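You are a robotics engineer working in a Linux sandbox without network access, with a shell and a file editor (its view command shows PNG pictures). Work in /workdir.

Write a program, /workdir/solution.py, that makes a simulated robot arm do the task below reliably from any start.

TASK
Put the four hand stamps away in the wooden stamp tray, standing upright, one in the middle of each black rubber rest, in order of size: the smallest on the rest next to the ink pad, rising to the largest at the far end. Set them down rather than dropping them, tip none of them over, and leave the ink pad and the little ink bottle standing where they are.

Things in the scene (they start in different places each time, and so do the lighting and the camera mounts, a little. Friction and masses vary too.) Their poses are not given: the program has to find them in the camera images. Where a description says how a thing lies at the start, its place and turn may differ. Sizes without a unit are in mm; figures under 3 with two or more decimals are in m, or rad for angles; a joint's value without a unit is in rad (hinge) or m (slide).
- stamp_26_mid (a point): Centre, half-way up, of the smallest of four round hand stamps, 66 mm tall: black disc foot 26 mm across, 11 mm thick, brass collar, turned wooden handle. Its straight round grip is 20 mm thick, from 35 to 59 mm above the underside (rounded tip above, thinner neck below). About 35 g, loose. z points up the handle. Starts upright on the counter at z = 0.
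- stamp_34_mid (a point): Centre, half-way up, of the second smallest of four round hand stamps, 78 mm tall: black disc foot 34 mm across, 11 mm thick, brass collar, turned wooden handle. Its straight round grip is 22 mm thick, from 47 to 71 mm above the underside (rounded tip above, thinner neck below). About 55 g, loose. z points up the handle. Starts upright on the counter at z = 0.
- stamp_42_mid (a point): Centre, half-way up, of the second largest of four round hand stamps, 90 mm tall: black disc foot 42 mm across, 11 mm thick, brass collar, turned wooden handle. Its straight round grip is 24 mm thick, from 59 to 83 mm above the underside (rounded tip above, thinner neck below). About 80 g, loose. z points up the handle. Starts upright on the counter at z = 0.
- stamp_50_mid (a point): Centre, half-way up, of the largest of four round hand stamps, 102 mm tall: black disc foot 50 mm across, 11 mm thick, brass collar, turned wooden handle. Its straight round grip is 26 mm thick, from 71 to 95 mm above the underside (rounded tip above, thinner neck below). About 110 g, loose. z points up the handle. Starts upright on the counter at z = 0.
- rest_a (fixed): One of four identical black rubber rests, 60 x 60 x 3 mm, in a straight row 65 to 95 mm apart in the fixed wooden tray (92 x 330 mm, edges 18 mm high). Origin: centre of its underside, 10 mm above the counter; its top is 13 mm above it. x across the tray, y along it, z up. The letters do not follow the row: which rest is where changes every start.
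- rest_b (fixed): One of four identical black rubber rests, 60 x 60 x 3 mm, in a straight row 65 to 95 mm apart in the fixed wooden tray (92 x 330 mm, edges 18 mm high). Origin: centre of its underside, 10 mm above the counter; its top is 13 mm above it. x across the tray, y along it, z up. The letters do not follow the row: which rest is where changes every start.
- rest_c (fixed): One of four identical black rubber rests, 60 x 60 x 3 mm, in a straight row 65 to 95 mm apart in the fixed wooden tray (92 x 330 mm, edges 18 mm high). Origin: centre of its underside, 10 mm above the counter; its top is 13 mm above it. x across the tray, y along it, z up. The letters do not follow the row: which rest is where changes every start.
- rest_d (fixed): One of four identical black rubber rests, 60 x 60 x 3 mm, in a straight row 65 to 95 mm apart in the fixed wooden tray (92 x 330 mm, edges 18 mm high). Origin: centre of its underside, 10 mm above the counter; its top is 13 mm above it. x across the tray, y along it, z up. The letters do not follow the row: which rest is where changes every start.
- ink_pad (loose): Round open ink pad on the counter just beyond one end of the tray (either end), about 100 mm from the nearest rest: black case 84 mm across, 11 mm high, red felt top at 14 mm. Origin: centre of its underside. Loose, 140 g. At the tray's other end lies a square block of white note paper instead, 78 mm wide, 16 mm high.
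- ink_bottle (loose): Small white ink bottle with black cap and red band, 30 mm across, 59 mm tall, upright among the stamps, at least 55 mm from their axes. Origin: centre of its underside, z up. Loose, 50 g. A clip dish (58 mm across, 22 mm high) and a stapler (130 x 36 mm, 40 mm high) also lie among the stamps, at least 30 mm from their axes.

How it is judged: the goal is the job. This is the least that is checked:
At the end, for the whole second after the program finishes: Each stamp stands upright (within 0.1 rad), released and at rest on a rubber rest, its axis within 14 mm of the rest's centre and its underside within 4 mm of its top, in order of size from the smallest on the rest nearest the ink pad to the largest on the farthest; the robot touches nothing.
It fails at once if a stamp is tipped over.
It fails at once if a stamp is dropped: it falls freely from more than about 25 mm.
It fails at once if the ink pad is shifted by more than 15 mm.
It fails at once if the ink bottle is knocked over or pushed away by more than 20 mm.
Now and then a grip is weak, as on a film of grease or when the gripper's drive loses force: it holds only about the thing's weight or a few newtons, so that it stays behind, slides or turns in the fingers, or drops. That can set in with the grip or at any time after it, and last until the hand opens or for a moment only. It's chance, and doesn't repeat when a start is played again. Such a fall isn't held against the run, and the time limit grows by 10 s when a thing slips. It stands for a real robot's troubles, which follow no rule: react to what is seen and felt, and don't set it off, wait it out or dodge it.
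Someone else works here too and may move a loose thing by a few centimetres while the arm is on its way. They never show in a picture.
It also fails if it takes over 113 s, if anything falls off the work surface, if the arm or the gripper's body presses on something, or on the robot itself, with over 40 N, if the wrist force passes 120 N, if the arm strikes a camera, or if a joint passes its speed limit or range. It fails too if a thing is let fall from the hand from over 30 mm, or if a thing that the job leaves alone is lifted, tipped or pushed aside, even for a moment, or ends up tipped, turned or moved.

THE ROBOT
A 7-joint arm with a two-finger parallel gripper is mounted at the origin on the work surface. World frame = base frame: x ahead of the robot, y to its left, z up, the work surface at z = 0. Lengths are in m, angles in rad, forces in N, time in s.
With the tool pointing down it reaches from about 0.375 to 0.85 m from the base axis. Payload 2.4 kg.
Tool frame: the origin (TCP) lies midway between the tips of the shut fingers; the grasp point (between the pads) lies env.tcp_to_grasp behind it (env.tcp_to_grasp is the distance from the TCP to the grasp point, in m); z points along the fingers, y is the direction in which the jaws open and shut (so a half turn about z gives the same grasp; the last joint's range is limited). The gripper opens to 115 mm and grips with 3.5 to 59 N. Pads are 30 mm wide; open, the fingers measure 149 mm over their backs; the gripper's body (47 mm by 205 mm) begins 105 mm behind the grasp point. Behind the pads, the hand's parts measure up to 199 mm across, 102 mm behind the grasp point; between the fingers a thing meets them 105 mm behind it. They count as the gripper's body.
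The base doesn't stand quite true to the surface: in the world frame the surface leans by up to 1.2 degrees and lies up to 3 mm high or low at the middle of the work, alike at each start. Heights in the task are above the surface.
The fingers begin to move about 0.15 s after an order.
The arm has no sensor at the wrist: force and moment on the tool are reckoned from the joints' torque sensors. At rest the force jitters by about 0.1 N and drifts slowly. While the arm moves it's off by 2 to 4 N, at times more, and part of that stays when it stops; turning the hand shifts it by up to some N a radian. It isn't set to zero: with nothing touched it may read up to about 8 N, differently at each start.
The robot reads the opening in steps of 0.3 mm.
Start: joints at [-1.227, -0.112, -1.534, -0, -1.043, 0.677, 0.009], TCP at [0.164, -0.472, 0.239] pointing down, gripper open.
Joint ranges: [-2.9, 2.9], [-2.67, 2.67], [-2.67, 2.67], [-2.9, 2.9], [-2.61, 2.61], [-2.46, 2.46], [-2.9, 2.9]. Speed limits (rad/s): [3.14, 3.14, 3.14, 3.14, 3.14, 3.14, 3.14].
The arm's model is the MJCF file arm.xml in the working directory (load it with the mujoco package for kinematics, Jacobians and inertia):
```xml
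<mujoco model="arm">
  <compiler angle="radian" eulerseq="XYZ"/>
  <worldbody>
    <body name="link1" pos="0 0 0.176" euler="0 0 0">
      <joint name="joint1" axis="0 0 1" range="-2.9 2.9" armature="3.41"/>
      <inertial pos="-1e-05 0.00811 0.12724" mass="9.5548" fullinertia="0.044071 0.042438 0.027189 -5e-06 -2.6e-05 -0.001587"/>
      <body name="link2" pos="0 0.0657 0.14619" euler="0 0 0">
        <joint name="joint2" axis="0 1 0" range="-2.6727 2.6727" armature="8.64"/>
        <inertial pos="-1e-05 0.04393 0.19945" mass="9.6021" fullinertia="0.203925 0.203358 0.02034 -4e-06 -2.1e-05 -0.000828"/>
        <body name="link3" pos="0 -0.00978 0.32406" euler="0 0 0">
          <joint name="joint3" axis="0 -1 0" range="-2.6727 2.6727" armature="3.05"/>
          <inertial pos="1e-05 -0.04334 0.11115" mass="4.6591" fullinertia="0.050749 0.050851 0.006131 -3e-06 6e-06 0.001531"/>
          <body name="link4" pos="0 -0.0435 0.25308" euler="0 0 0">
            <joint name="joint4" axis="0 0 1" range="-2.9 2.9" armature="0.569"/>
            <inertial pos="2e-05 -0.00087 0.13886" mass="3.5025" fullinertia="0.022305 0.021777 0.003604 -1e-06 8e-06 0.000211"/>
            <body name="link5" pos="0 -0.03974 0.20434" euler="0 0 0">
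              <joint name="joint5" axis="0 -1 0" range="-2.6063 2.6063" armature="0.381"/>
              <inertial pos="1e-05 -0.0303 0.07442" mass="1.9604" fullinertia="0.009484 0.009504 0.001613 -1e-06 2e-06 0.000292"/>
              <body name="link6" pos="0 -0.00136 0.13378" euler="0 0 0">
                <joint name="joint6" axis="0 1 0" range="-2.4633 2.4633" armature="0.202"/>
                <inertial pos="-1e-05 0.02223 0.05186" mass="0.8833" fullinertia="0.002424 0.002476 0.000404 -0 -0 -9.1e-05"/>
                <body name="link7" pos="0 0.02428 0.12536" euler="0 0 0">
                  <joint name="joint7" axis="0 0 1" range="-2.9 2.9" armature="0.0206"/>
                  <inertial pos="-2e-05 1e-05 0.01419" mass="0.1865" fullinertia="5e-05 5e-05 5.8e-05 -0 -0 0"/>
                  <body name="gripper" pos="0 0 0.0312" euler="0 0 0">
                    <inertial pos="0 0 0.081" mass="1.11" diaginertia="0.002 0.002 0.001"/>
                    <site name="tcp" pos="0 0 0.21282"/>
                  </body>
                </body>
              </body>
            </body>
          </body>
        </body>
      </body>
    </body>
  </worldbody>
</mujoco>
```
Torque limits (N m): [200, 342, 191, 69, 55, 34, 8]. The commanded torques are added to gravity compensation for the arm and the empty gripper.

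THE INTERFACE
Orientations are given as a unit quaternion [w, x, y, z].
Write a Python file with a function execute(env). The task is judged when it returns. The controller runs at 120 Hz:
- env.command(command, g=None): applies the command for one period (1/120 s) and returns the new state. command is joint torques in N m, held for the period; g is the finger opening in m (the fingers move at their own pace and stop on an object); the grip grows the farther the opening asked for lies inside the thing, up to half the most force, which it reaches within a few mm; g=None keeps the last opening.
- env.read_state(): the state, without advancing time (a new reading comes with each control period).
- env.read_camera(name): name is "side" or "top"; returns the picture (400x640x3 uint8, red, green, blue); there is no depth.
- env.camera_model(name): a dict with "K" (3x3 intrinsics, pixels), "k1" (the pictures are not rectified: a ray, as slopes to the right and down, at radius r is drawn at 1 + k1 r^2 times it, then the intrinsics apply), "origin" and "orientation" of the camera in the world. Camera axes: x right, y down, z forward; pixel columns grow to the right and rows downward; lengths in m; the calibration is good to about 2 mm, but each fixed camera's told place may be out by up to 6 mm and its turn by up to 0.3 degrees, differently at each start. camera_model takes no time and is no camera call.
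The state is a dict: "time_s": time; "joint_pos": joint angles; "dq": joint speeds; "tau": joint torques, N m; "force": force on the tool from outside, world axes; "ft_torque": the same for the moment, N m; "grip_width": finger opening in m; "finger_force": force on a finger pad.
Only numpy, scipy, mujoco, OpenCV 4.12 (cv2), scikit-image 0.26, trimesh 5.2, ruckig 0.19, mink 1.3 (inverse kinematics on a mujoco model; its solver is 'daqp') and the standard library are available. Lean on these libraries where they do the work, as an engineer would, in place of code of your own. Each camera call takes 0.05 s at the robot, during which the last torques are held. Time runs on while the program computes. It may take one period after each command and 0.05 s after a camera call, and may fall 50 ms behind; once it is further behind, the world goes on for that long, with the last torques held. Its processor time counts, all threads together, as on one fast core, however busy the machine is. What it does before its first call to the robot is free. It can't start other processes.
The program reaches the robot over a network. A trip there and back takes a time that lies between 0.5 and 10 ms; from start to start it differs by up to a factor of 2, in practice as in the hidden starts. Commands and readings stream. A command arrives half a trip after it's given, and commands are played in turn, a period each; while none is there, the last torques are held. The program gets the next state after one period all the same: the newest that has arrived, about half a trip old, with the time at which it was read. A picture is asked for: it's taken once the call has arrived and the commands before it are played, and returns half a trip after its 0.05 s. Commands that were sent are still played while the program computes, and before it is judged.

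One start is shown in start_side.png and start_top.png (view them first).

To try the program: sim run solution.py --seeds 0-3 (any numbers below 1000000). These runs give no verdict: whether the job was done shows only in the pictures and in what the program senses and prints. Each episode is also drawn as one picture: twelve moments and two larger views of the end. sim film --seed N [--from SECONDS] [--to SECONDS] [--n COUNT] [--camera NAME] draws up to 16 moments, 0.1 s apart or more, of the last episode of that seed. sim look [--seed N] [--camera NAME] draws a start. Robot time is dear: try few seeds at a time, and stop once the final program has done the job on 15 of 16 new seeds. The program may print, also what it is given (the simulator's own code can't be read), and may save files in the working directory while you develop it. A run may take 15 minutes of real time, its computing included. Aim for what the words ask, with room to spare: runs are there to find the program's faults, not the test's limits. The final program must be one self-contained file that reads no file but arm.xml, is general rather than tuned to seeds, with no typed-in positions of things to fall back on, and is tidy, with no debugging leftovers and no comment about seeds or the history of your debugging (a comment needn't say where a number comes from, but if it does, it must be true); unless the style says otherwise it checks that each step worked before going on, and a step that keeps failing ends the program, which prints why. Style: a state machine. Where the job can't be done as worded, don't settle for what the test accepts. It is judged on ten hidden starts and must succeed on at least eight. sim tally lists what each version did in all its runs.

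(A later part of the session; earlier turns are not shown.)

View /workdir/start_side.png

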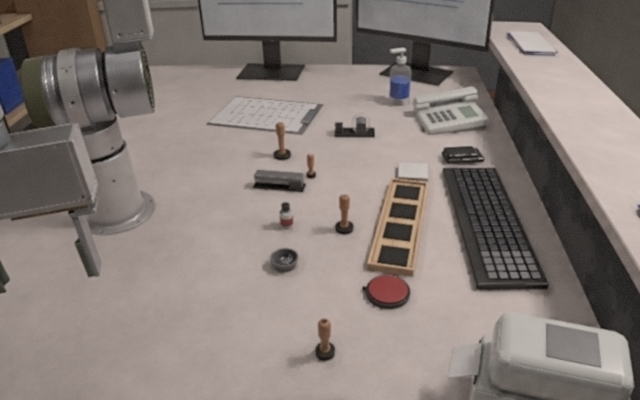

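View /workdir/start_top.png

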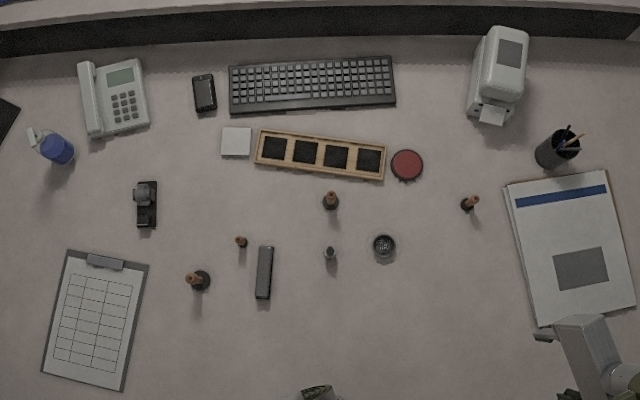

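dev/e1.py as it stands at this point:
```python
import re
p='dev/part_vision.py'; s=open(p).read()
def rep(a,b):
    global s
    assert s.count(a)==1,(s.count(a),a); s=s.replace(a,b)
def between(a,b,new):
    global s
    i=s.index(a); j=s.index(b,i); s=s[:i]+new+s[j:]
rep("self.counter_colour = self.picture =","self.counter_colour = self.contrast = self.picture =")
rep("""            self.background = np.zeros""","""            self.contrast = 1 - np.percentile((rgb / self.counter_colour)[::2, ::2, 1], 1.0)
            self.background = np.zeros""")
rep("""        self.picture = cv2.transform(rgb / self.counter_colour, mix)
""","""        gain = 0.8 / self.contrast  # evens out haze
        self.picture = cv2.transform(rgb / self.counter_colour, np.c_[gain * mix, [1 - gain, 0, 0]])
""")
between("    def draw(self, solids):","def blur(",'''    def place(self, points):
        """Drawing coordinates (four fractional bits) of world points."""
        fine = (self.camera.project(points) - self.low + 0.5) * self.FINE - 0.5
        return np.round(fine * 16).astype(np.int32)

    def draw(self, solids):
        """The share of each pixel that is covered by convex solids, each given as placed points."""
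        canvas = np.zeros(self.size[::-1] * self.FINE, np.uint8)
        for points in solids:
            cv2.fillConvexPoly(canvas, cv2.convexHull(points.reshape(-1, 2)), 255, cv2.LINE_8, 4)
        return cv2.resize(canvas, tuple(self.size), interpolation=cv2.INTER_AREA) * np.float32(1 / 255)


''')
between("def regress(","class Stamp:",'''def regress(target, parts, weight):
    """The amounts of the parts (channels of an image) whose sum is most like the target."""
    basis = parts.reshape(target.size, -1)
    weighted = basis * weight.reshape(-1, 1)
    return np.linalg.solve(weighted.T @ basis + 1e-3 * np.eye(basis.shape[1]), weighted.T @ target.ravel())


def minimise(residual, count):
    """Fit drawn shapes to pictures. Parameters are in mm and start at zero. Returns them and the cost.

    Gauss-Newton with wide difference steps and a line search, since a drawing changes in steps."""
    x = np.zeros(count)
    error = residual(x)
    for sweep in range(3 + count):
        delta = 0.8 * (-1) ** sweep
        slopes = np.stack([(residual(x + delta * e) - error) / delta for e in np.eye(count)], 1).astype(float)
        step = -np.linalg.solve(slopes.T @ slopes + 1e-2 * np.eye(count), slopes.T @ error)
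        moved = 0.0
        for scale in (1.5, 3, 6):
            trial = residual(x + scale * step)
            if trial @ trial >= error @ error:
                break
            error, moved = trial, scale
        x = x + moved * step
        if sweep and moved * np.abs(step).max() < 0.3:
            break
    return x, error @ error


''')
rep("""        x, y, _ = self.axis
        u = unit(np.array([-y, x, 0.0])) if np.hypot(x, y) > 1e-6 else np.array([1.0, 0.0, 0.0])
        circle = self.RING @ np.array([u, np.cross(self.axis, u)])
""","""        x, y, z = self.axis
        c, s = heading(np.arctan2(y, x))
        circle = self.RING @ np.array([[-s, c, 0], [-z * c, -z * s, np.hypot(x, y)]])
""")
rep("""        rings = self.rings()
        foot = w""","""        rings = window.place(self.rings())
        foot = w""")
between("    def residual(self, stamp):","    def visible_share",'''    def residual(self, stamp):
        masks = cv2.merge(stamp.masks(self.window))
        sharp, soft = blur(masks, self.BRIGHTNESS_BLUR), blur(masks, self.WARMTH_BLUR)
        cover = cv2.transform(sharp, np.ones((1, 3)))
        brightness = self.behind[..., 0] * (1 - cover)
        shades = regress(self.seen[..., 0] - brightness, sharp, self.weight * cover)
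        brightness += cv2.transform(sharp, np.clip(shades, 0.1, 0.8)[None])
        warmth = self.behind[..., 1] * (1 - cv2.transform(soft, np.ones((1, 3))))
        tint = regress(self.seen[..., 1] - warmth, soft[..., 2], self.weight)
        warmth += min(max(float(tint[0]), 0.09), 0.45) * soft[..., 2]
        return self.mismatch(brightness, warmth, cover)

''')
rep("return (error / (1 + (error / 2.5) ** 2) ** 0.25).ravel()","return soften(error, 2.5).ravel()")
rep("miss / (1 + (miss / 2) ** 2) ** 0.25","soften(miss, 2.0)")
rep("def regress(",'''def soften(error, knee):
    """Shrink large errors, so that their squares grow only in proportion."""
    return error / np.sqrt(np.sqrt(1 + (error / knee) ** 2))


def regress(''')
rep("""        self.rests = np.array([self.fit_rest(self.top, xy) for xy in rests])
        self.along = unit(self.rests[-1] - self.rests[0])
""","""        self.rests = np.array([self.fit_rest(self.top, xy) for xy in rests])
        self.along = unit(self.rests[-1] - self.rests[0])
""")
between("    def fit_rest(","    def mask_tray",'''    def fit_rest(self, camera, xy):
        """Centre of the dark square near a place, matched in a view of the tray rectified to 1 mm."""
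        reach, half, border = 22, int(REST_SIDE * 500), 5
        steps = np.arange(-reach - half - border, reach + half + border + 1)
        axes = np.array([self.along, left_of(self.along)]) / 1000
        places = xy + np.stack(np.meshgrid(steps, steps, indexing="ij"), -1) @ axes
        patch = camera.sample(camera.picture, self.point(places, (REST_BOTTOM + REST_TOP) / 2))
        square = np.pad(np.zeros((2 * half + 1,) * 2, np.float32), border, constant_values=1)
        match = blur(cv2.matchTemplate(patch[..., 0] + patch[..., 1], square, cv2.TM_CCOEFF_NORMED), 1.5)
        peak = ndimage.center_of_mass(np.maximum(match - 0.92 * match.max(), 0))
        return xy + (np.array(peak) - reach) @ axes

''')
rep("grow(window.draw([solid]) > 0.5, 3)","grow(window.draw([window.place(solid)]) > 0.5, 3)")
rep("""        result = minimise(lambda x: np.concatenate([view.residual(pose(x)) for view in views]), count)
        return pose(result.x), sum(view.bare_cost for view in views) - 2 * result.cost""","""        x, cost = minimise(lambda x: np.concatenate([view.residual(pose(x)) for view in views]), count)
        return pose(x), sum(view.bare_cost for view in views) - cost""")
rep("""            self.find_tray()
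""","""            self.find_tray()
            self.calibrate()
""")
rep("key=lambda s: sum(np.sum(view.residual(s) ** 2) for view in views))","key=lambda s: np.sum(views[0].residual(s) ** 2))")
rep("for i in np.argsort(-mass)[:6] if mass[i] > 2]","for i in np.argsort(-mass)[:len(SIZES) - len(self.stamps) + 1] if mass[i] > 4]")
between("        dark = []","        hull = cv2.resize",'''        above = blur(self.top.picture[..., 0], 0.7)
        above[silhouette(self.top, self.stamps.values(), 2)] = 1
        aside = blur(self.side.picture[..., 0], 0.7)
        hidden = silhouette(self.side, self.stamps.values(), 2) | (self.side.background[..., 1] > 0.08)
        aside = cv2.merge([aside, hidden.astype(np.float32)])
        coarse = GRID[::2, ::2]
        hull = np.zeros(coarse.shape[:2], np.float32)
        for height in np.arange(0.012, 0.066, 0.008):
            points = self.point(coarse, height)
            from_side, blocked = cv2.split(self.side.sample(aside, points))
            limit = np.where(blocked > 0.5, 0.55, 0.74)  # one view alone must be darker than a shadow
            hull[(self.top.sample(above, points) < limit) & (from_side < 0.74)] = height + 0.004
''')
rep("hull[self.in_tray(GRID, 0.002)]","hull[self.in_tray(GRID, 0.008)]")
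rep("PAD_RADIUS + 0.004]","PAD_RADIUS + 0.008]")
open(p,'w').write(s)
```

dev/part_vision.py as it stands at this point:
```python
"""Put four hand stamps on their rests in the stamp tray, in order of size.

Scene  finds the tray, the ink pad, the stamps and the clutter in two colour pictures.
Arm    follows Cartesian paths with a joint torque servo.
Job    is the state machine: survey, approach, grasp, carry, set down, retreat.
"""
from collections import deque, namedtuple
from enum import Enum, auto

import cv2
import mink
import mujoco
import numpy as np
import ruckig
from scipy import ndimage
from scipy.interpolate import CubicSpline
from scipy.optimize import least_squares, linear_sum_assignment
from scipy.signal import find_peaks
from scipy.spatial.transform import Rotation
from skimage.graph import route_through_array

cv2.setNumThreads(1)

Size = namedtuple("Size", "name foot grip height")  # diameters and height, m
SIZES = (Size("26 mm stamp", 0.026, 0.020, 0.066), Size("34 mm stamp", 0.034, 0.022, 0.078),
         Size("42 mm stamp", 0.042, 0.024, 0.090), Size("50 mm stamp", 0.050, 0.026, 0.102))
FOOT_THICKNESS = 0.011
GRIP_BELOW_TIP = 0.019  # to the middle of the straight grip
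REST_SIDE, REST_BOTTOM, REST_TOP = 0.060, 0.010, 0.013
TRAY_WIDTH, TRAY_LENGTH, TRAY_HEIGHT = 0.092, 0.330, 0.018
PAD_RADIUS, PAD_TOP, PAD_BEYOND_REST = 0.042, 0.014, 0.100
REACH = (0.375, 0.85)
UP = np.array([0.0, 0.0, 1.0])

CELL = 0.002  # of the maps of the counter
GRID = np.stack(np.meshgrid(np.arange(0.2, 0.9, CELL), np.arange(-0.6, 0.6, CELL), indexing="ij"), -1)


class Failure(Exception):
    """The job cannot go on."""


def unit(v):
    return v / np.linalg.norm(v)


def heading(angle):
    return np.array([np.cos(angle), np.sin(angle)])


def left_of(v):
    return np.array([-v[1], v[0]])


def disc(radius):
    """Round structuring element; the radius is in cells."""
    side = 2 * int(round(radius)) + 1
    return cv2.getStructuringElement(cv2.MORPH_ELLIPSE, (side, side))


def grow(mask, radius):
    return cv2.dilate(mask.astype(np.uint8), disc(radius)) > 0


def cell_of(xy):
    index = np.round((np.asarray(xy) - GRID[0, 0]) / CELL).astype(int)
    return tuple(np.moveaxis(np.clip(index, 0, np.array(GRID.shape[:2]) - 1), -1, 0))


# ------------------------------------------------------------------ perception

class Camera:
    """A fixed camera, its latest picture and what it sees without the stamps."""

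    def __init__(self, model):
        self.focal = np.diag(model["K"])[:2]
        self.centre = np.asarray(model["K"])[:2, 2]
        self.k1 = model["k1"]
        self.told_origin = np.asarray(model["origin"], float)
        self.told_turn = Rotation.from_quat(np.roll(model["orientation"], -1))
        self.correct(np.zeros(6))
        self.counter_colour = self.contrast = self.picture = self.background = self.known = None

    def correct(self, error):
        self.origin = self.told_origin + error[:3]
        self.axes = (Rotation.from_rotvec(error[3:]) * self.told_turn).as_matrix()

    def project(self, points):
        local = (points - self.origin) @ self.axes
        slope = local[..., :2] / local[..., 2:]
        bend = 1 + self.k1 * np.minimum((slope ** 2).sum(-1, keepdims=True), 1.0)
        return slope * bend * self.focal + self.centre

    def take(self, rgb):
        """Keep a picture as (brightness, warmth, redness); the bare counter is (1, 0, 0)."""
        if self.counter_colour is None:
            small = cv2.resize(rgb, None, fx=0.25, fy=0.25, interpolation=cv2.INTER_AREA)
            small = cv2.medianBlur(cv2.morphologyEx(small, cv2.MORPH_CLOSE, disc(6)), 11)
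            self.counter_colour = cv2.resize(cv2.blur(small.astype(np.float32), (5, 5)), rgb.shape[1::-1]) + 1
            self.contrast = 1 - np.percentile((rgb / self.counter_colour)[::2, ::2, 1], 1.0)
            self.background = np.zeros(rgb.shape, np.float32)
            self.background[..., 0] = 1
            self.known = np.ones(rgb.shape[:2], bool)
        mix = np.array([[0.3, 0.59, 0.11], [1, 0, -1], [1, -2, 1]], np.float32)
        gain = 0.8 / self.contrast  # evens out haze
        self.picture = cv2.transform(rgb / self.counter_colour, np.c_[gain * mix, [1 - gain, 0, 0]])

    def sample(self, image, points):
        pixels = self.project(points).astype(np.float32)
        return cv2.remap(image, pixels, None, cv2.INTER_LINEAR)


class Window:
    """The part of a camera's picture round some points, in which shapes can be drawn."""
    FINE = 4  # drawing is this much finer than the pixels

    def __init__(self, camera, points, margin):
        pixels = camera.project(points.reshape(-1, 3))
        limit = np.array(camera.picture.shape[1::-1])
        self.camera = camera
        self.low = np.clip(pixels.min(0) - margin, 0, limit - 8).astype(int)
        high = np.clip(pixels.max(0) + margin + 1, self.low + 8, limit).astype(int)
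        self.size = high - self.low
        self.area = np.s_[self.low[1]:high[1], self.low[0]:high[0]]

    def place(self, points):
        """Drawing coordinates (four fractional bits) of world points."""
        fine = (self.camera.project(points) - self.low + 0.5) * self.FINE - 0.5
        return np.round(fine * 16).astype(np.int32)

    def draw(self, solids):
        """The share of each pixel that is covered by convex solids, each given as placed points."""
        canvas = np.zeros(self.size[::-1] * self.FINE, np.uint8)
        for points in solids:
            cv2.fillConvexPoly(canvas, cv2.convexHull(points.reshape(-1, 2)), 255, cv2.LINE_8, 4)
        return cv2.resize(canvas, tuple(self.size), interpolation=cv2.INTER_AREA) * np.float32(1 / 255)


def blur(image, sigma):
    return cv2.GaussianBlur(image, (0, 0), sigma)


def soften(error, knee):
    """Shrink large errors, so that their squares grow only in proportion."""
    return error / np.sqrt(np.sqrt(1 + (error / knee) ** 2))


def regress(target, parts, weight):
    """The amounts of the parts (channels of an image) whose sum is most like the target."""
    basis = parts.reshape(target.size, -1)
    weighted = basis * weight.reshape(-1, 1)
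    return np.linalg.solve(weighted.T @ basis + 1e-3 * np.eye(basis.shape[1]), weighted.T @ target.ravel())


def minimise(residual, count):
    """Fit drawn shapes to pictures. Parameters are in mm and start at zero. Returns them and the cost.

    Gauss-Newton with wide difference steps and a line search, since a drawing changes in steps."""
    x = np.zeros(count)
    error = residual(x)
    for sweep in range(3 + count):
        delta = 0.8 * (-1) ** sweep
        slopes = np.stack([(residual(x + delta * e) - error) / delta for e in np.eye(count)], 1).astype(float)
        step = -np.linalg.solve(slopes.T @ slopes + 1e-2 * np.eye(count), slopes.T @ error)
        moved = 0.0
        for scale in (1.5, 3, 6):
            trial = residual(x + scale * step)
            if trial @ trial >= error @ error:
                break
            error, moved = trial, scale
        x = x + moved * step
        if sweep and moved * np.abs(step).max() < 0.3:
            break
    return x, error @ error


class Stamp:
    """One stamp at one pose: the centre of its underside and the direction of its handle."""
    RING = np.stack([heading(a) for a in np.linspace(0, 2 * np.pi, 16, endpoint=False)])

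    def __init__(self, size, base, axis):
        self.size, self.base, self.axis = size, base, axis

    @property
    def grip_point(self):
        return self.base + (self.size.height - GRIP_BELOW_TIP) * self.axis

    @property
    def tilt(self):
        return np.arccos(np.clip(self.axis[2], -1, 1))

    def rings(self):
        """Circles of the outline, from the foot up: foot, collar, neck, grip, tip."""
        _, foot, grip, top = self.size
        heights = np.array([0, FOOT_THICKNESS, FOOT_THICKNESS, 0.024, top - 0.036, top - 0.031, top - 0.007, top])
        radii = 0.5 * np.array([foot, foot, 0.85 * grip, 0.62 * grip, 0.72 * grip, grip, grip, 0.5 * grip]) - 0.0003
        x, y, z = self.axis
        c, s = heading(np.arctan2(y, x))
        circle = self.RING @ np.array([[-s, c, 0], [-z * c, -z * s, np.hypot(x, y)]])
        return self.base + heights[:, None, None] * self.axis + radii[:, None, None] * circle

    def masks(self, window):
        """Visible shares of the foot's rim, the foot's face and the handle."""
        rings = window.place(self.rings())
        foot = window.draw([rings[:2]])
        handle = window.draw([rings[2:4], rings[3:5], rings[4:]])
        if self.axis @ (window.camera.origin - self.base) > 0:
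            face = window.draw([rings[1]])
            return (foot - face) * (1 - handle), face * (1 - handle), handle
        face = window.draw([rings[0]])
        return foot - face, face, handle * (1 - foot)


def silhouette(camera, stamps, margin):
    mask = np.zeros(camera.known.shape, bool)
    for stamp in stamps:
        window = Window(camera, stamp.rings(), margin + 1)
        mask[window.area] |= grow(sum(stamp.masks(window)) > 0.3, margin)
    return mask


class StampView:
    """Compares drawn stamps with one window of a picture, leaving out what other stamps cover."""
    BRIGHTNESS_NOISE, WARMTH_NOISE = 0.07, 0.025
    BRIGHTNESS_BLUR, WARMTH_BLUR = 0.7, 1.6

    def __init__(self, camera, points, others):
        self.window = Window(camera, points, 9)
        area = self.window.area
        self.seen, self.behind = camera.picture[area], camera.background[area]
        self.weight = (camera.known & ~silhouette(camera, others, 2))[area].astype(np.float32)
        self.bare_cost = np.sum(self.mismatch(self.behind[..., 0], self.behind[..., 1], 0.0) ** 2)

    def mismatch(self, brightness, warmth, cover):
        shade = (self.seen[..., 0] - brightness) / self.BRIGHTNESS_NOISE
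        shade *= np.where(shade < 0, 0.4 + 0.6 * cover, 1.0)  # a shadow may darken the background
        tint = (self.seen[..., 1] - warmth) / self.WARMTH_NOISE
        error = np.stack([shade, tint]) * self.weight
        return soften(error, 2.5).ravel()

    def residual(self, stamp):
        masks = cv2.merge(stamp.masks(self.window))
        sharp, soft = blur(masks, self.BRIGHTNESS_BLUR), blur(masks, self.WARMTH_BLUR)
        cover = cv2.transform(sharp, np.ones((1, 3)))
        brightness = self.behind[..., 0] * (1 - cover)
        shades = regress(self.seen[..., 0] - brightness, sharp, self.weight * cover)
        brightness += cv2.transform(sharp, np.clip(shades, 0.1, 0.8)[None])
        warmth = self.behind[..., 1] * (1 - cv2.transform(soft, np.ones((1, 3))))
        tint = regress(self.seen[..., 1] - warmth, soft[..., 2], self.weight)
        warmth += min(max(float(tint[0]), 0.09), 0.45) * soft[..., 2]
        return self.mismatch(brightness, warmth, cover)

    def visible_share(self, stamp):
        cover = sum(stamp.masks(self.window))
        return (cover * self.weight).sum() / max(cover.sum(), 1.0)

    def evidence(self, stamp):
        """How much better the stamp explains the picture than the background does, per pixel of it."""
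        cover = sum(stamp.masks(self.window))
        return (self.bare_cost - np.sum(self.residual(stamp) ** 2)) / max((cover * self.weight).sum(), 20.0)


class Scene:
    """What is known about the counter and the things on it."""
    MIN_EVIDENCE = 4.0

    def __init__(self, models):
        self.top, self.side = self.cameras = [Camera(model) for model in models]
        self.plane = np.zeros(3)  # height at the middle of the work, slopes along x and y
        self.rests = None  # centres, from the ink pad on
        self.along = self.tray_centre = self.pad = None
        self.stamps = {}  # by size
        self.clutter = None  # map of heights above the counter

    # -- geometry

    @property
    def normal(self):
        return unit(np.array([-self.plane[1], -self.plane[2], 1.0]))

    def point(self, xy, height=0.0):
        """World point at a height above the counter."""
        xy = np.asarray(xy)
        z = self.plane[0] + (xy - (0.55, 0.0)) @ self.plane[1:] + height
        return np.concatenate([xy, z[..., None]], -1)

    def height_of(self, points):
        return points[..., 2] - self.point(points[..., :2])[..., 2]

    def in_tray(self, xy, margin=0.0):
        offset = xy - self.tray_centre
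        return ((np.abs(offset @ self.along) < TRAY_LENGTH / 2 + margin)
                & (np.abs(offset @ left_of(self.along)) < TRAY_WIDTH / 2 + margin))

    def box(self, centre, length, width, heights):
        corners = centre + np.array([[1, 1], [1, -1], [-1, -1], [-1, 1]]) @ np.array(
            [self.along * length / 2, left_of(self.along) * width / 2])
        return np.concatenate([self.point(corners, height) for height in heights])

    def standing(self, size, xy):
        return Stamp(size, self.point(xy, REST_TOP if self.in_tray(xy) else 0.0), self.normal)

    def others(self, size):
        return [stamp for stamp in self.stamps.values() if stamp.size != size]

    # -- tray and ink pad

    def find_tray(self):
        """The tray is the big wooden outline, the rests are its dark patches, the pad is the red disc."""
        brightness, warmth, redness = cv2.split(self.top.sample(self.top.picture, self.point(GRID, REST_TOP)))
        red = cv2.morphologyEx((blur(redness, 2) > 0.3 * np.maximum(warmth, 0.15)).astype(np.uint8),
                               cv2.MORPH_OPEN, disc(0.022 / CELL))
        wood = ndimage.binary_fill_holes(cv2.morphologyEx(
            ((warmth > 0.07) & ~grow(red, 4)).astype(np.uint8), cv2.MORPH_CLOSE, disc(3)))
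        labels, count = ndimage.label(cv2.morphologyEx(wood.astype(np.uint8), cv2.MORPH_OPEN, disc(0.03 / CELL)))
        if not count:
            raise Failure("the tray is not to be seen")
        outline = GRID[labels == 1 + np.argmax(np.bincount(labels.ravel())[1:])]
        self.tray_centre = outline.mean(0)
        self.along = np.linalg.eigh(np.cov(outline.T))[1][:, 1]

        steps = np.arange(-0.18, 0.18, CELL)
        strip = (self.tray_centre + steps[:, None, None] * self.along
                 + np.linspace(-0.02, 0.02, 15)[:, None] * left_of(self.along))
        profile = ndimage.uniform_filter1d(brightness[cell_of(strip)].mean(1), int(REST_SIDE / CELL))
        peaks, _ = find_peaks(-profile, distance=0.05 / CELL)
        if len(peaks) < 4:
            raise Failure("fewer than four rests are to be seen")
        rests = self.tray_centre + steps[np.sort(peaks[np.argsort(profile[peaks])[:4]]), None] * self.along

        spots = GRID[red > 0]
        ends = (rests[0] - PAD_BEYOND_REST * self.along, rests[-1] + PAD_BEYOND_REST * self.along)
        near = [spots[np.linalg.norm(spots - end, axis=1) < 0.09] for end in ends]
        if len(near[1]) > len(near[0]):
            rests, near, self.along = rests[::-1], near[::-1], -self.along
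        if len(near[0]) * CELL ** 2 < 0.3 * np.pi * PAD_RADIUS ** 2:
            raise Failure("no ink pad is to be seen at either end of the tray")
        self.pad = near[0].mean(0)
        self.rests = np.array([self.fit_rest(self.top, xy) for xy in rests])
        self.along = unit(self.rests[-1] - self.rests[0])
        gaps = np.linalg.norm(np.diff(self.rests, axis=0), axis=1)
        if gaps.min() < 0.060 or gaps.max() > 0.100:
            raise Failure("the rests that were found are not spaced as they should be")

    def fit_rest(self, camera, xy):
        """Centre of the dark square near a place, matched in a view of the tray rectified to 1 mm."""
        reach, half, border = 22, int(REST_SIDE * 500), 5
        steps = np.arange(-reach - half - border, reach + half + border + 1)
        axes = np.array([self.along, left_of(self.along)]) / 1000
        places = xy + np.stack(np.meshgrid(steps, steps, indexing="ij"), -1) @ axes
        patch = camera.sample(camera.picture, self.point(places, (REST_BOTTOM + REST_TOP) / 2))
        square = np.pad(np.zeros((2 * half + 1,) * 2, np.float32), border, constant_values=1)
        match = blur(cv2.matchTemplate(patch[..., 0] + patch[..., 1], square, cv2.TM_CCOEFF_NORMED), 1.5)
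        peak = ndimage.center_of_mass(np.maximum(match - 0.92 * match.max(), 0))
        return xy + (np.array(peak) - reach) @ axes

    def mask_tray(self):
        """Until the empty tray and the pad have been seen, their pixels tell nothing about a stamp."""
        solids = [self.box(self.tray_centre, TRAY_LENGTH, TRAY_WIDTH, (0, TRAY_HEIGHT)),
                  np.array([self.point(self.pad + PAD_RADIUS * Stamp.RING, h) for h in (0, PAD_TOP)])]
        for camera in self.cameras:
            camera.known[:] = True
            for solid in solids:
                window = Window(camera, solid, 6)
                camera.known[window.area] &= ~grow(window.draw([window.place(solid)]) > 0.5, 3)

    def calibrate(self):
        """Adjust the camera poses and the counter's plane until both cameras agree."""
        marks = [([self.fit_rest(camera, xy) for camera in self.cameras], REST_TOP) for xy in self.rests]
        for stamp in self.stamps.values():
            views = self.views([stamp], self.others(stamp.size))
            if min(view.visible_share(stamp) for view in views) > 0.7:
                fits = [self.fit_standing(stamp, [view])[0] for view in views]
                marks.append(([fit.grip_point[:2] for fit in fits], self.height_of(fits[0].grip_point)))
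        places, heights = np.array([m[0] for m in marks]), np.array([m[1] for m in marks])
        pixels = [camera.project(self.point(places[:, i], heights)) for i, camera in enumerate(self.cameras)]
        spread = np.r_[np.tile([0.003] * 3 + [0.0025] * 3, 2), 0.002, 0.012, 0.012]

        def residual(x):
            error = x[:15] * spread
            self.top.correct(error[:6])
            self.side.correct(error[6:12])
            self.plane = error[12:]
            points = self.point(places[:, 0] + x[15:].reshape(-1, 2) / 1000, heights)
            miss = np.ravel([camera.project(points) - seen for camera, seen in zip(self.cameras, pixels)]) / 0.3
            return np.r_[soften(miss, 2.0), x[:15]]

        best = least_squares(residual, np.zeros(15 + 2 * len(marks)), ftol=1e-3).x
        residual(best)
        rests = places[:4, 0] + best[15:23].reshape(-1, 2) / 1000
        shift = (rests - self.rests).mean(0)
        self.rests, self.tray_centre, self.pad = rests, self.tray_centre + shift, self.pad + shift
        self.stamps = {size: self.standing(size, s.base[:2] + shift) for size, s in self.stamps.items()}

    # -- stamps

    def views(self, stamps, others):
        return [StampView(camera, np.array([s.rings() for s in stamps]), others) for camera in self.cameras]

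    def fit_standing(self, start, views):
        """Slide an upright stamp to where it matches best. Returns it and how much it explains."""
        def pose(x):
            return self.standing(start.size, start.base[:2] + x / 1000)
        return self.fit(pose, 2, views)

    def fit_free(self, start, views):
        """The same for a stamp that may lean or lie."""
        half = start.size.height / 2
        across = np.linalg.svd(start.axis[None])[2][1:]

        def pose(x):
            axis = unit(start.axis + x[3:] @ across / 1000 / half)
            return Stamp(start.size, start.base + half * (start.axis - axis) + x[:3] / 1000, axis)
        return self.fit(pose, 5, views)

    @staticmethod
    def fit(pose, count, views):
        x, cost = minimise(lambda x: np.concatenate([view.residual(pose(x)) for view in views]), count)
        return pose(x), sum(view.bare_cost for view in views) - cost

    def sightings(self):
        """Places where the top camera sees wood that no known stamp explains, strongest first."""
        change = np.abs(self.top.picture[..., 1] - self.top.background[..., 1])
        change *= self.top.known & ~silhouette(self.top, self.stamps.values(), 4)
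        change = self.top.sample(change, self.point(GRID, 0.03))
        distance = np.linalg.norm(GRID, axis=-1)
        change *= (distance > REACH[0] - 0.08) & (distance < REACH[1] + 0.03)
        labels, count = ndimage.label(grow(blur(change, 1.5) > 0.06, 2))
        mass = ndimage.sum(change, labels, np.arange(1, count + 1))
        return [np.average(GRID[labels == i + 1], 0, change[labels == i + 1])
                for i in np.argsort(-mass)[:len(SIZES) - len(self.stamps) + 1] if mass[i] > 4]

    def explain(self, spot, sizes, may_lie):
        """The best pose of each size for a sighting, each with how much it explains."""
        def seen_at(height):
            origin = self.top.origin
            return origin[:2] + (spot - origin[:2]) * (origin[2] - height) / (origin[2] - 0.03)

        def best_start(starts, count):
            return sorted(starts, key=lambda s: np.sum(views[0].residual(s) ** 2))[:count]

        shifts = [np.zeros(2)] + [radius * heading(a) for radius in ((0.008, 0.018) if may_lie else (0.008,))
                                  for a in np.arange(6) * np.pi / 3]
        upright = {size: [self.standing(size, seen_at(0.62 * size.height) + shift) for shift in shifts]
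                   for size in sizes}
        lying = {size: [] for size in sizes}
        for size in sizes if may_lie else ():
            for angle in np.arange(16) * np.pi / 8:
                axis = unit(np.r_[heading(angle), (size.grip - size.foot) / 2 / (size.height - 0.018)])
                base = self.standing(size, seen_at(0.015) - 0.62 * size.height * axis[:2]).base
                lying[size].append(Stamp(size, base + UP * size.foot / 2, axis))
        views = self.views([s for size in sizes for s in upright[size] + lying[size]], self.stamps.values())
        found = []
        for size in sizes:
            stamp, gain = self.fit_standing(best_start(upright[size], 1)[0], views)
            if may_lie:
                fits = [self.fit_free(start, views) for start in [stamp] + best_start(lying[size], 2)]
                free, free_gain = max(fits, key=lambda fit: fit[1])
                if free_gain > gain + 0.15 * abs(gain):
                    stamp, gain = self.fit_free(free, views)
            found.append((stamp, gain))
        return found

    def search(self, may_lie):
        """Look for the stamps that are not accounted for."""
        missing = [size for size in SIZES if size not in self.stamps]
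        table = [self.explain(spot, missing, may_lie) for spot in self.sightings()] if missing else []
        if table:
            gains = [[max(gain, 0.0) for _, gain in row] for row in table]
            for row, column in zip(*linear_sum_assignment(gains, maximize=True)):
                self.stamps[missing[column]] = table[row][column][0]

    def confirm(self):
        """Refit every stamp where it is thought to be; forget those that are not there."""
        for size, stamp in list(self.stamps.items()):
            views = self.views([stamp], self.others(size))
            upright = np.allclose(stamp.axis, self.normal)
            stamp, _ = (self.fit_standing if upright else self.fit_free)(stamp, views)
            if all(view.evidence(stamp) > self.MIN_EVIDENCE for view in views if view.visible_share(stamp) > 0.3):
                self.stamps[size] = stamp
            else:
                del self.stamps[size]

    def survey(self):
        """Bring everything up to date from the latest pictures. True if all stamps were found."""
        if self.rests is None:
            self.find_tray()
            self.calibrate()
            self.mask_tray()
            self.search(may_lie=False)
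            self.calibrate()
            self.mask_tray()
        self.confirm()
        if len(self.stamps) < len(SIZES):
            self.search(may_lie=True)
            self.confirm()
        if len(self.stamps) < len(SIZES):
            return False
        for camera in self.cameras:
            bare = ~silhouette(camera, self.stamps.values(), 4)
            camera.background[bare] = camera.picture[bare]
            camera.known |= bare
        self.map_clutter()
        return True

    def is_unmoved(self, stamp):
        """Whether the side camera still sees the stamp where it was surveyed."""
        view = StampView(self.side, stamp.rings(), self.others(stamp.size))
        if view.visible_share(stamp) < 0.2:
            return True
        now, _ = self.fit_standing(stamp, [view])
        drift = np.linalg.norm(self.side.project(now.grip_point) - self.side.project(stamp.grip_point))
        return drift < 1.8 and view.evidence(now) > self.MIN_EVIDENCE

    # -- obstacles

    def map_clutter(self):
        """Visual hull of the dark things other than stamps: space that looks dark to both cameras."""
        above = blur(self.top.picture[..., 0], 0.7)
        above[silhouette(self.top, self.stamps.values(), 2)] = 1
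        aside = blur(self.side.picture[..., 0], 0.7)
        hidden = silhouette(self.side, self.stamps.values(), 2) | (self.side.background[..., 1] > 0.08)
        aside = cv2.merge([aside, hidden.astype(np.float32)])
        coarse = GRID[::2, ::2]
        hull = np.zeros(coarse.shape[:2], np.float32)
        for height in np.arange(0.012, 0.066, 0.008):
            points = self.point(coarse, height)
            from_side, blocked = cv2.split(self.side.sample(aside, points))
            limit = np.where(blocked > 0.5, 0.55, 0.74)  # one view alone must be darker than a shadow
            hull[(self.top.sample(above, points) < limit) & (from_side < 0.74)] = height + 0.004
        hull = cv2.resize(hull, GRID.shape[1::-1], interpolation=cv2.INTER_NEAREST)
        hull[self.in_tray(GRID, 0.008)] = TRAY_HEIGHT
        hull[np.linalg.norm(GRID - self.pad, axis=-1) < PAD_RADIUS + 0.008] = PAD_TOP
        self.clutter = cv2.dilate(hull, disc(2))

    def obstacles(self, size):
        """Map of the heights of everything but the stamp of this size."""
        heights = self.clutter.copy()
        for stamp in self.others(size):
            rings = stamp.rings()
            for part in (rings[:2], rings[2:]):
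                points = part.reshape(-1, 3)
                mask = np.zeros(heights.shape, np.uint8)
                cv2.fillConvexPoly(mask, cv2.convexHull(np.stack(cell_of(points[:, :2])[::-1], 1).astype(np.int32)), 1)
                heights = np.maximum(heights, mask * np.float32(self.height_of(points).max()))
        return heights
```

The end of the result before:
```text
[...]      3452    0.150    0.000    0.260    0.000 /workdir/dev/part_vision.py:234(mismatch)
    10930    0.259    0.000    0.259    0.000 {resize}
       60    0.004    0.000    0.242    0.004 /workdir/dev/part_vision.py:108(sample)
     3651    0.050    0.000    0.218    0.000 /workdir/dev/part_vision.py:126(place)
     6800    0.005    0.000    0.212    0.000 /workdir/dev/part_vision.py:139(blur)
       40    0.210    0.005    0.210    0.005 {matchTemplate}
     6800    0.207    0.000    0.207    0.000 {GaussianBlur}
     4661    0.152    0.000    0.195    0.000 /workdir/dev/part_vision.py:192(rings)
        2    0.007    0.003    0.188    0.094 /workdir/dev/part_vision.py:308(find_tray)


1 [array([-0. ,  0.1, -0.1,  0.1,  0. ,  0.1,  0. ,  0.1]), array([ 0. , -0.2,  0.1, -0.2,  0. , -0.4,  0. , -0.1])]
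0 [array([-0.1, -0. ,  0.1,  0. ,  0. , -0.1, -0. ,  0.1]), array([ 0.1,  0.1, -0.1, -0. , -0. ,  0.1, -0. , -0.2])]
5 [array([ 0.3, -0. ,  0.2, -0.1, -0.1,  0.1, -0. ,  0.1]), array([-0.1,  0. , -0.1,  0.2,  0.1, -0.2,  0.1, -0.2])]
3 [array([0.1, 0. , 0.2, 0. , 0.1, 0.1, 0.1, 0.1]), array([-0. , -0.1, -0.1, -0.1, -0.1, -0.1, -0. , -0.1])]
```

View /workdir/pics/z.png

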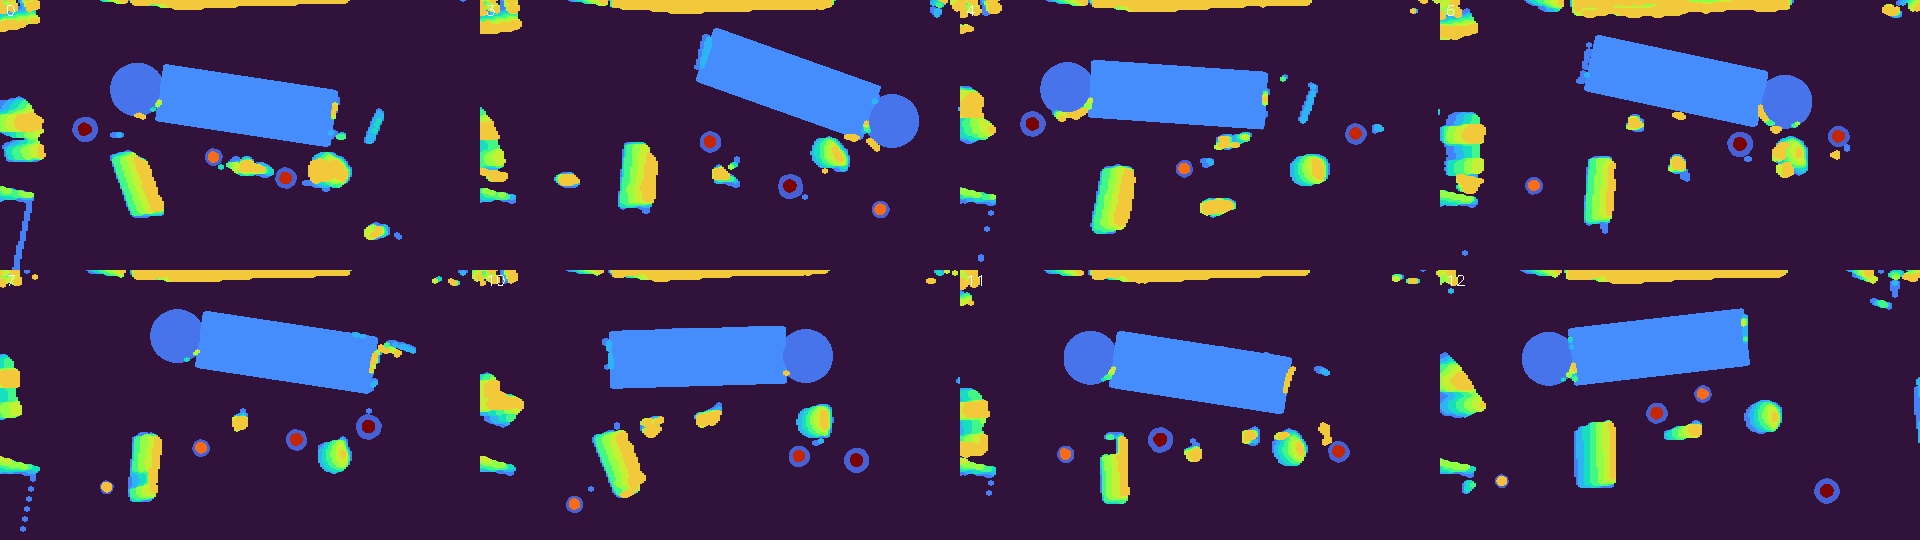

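```bash
cd /workdir; cat > dev/ed.py <<'E'
class Ed:
    def __init__(s,p): s.p=p; s.s=open(p).read()
    def rep(s,a,b):
        assert s.s.count(a)==1,(s.s.count(a),a); s.s=s.s.replace(a,b)
    def between(s,a,b,new):
        i=s.s.index(a); j=s.s.index(b,i); s.s=s.s[:i]+new+s.s[j:]
    def save(s): open(s.p,'w').write(s.s)
E
cat > dev/e2.py <<'E'
from ed import Ed
e=Ed('dev/part_vision.py')
e.rep("np.abs(self.top.picture[..., 1] - self.top.background[..., 1])","np.abs(np.maximum(self.top.picture[..., 1], 0) - np.maximum(self.top.background[..., 1], 0))")
e.rep("""        change = self.top.sample(change, self.point(GRID, 0.03))
""","""        points = self.point(GRID, 0.03)
        change = self.top.sample(change, points) * self.side.sample(np.ones_like(change), points)
""")
e.rep("len(self.stamps) + 1] if mass[i] > 4]","len(self.stamps) + 2] if mass[i] > 4]")
e.save()
E
python dev/e2.py; OMP_NUM_THREADS=1 python dev/tv.py | grep -v -E '^ +0.0(5|42|34) .*tilt0.0'
```

```text
0 True 0.95 plane [ -0.   -5.  -10.4] cam [-0.3  0.5 -1.2  0.3 -0.5  1.3] gaps [80.7 80.1 79.5]
    0.026 [ 335.7 -274. ] tilt0.01 ev [17.  17.7] vis [1. 1.] d [-0.3 -0.5  0.4  0.1] g [100.  54.   3. -32.]
1 True 1.03 plane [-1.4 -8.5 -3.5] cam [ 1.6 -2.5  0.3 -1.6  2.5  2.9] gaps [75.  88.8 75.2]
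    0.026 [452.7 -47.6] tilt0.01 ev [11.5 14. ] vis [1.  0.8] d [-0.1  0.   0.1 -0.8] g [100.  62.  15. -29.]
2 True 1.06 plane [ -0.2 -15.2  -4.7] cam [-1.1 -0.4 -0.7  1.1  0.4  1.2] gaps [86.1 68.9 80.3]
    0.026 [581.9   8.1] tilt0.02 ev [17.  15.4] vis [1. 1.] d [-1.  -0.1 -0.  -0.8] g [100.  45.  -5. -43.]
3 True 0.94 plane [ -0.4 -13.2 -15.8] cam [ 0.9  0.8 -2.5 -0.9 -0.8  3.4] gaps [76.  85.4 81. ]
    0.026 [437.7 306.4] tilt0.02 ev [12.6 11.5] vis [1. 1.] d [ 0.   0.   0.6 -1.2] g [100.  53.  19. -18.]
4 True 0.9 plane [-0.  -9.  -4.7] cam [ 0.5  0.2  0.1 -0.5 -0.2 -0. ] gaps [73.9 79.3 86.9]
    0.026 [513.1 -50.5] tilt0.01 ev [12.3 12.6] vis [1. 1.] d [0.4 0.4 0.  0. ] g [100.  45. -10. -51.]
5 True 0.87 plane [-0.1 -0.6 -9.9] cam [ 1.1  0.4 -0.5 -1.1 -0.4  0.8] gaps [74.  89.8 70.5]
    0.026 [479.   38.7] tilt0.01 ev [13.5 14.1] vis [1. 1.] d [-0.6 -0.   0.   0. ] g [100.  56.  11. -21.]
6 True 1.16 plane [  0.2 -13.5 -10.6] cam [-0.4 -0.  -0.5  0.4  0.   0.1] gaps [75.  79.4 84.7]
    0.026 [553.   91.1] tilt0.02 ev [11.6 12.4] vis [1. 1.] d [-0.7 -0.3  0.1 -0.7] g [100.  47.  -4. -49.]
7 True 0.88 plane [ -0.3 -12.4  -4.9] cam [ 1.  -1.   0.9 -1.   1.  -0.1] gaps [82.5 82.7 81.4]
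    0.026 [364.2 265.6] tilt0.01 ev [13.3 12.2] vis [1. 1.] d [ 0.5  0.3 -0.6 -0.6] g [100.  71.  39.   2.]
8 True 0.99 plane [ -0.5 -13.5 -11.9] cam [-0.  -0.6 -0.8  0.   0.6  2. ] gaps [85.  76.5 81.1]
    0.026 [ 512.9 -144.5] tilt0.02 ev [13.1 16.1] vis [1. 1.] d [-0.6  0.  -0.  -0.5] g [100.  59.  15. -19.]
9 True 0.95 plane [  0.1 -12.1  -7. ] cam [-2.1 -0.2 -1.4  2.1  0.2  1.2] gaps [78.6 84.6 74.3]
    0.026 [459.1 156.9] tilt0.01 ev [14.1 12.4] vis [1. 1.] d [ 0.   0.  -0.1  1.2] g [100.  60.  19. -21.]
10 True 0.89 plane [  0.7 -11.3  -8.3] cam [ 0.2  1.3 -0.3 -0.2 -1.3 -1.2] gaps [89.4 77.2 80.1]
    0.026 [486.6 140.9] tilt0.01 ev [12.4  9.5] vis [1. 1.] d [0.6 0.7 0.  0. ] g [100.  70.  31. -15.]
11 True 0.9 plane [  0.1 -11.6  -9. ] cam [ 1.5 -0.2  0.8 -1.5  0.2 -0.9] gaps [82.9 75.7 76.5]
    0.026 [ 463.7 -104.3] tilt0.01 ev [14.3 13.9] vis [1. 1.] d [0. 0. 0. 0.] g [100.  58.  29.   3.]
12 True 0.94 plane [-0.  -8.7 -8.6] cam [-1.1 -0.3 -0.4  1.1  0.3  0.5] gaps [88.5 72.5 88.4]
    0.026 [376.6 355.2] tilt0.01 ev [18.3 20.8] vis [1. 1.] d [ 0.3  0.1 -0.8  0.2] g [100.  72.  41.  10.]
13 True 0.96 plane [ -0.1 -14.   -9. ] cam [-2.1 -0.5 -0.5  2.1  0.5  0.6] gaps [80.6 73.5 76. ]
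    0.026 [ 380.1 -372.4] tilt0.02 ev [14.4 15.4] vis [1. 1.] d [-0.1 -0.6 -0.4  0. ] g [100.  59.   7. -37.]
14 True 0.95 plane [ -1.  -10.9  -8.1] cam [ 0.2 -1.2 -1.  -0.2  1.3  3.4] gaps [80.5 82.  79.2]
    0.026 [423.7  -1.9] tilt0.01 ev [11.1 15.8] vis [1. 1.] d [0.  0.  0.4 0.2] g [100.  60.  25.  -7.]
15 True 0.89 plane [ -0.3 -12.3 -12.3] cam [ 0.  -0.3 -0.7 -0.   0.4  1.2] gaps [71.4 79.5 89.9]
    0.026 [366.6 204.4] tilt0.02 ev [10.4 17.1] vis [1. 1.] d [0. 0. 0. 0.] g [100.  62.  24. -14.]
[ -0.2 -10.7  -8.7] [0.5 3.6 3.1]
```

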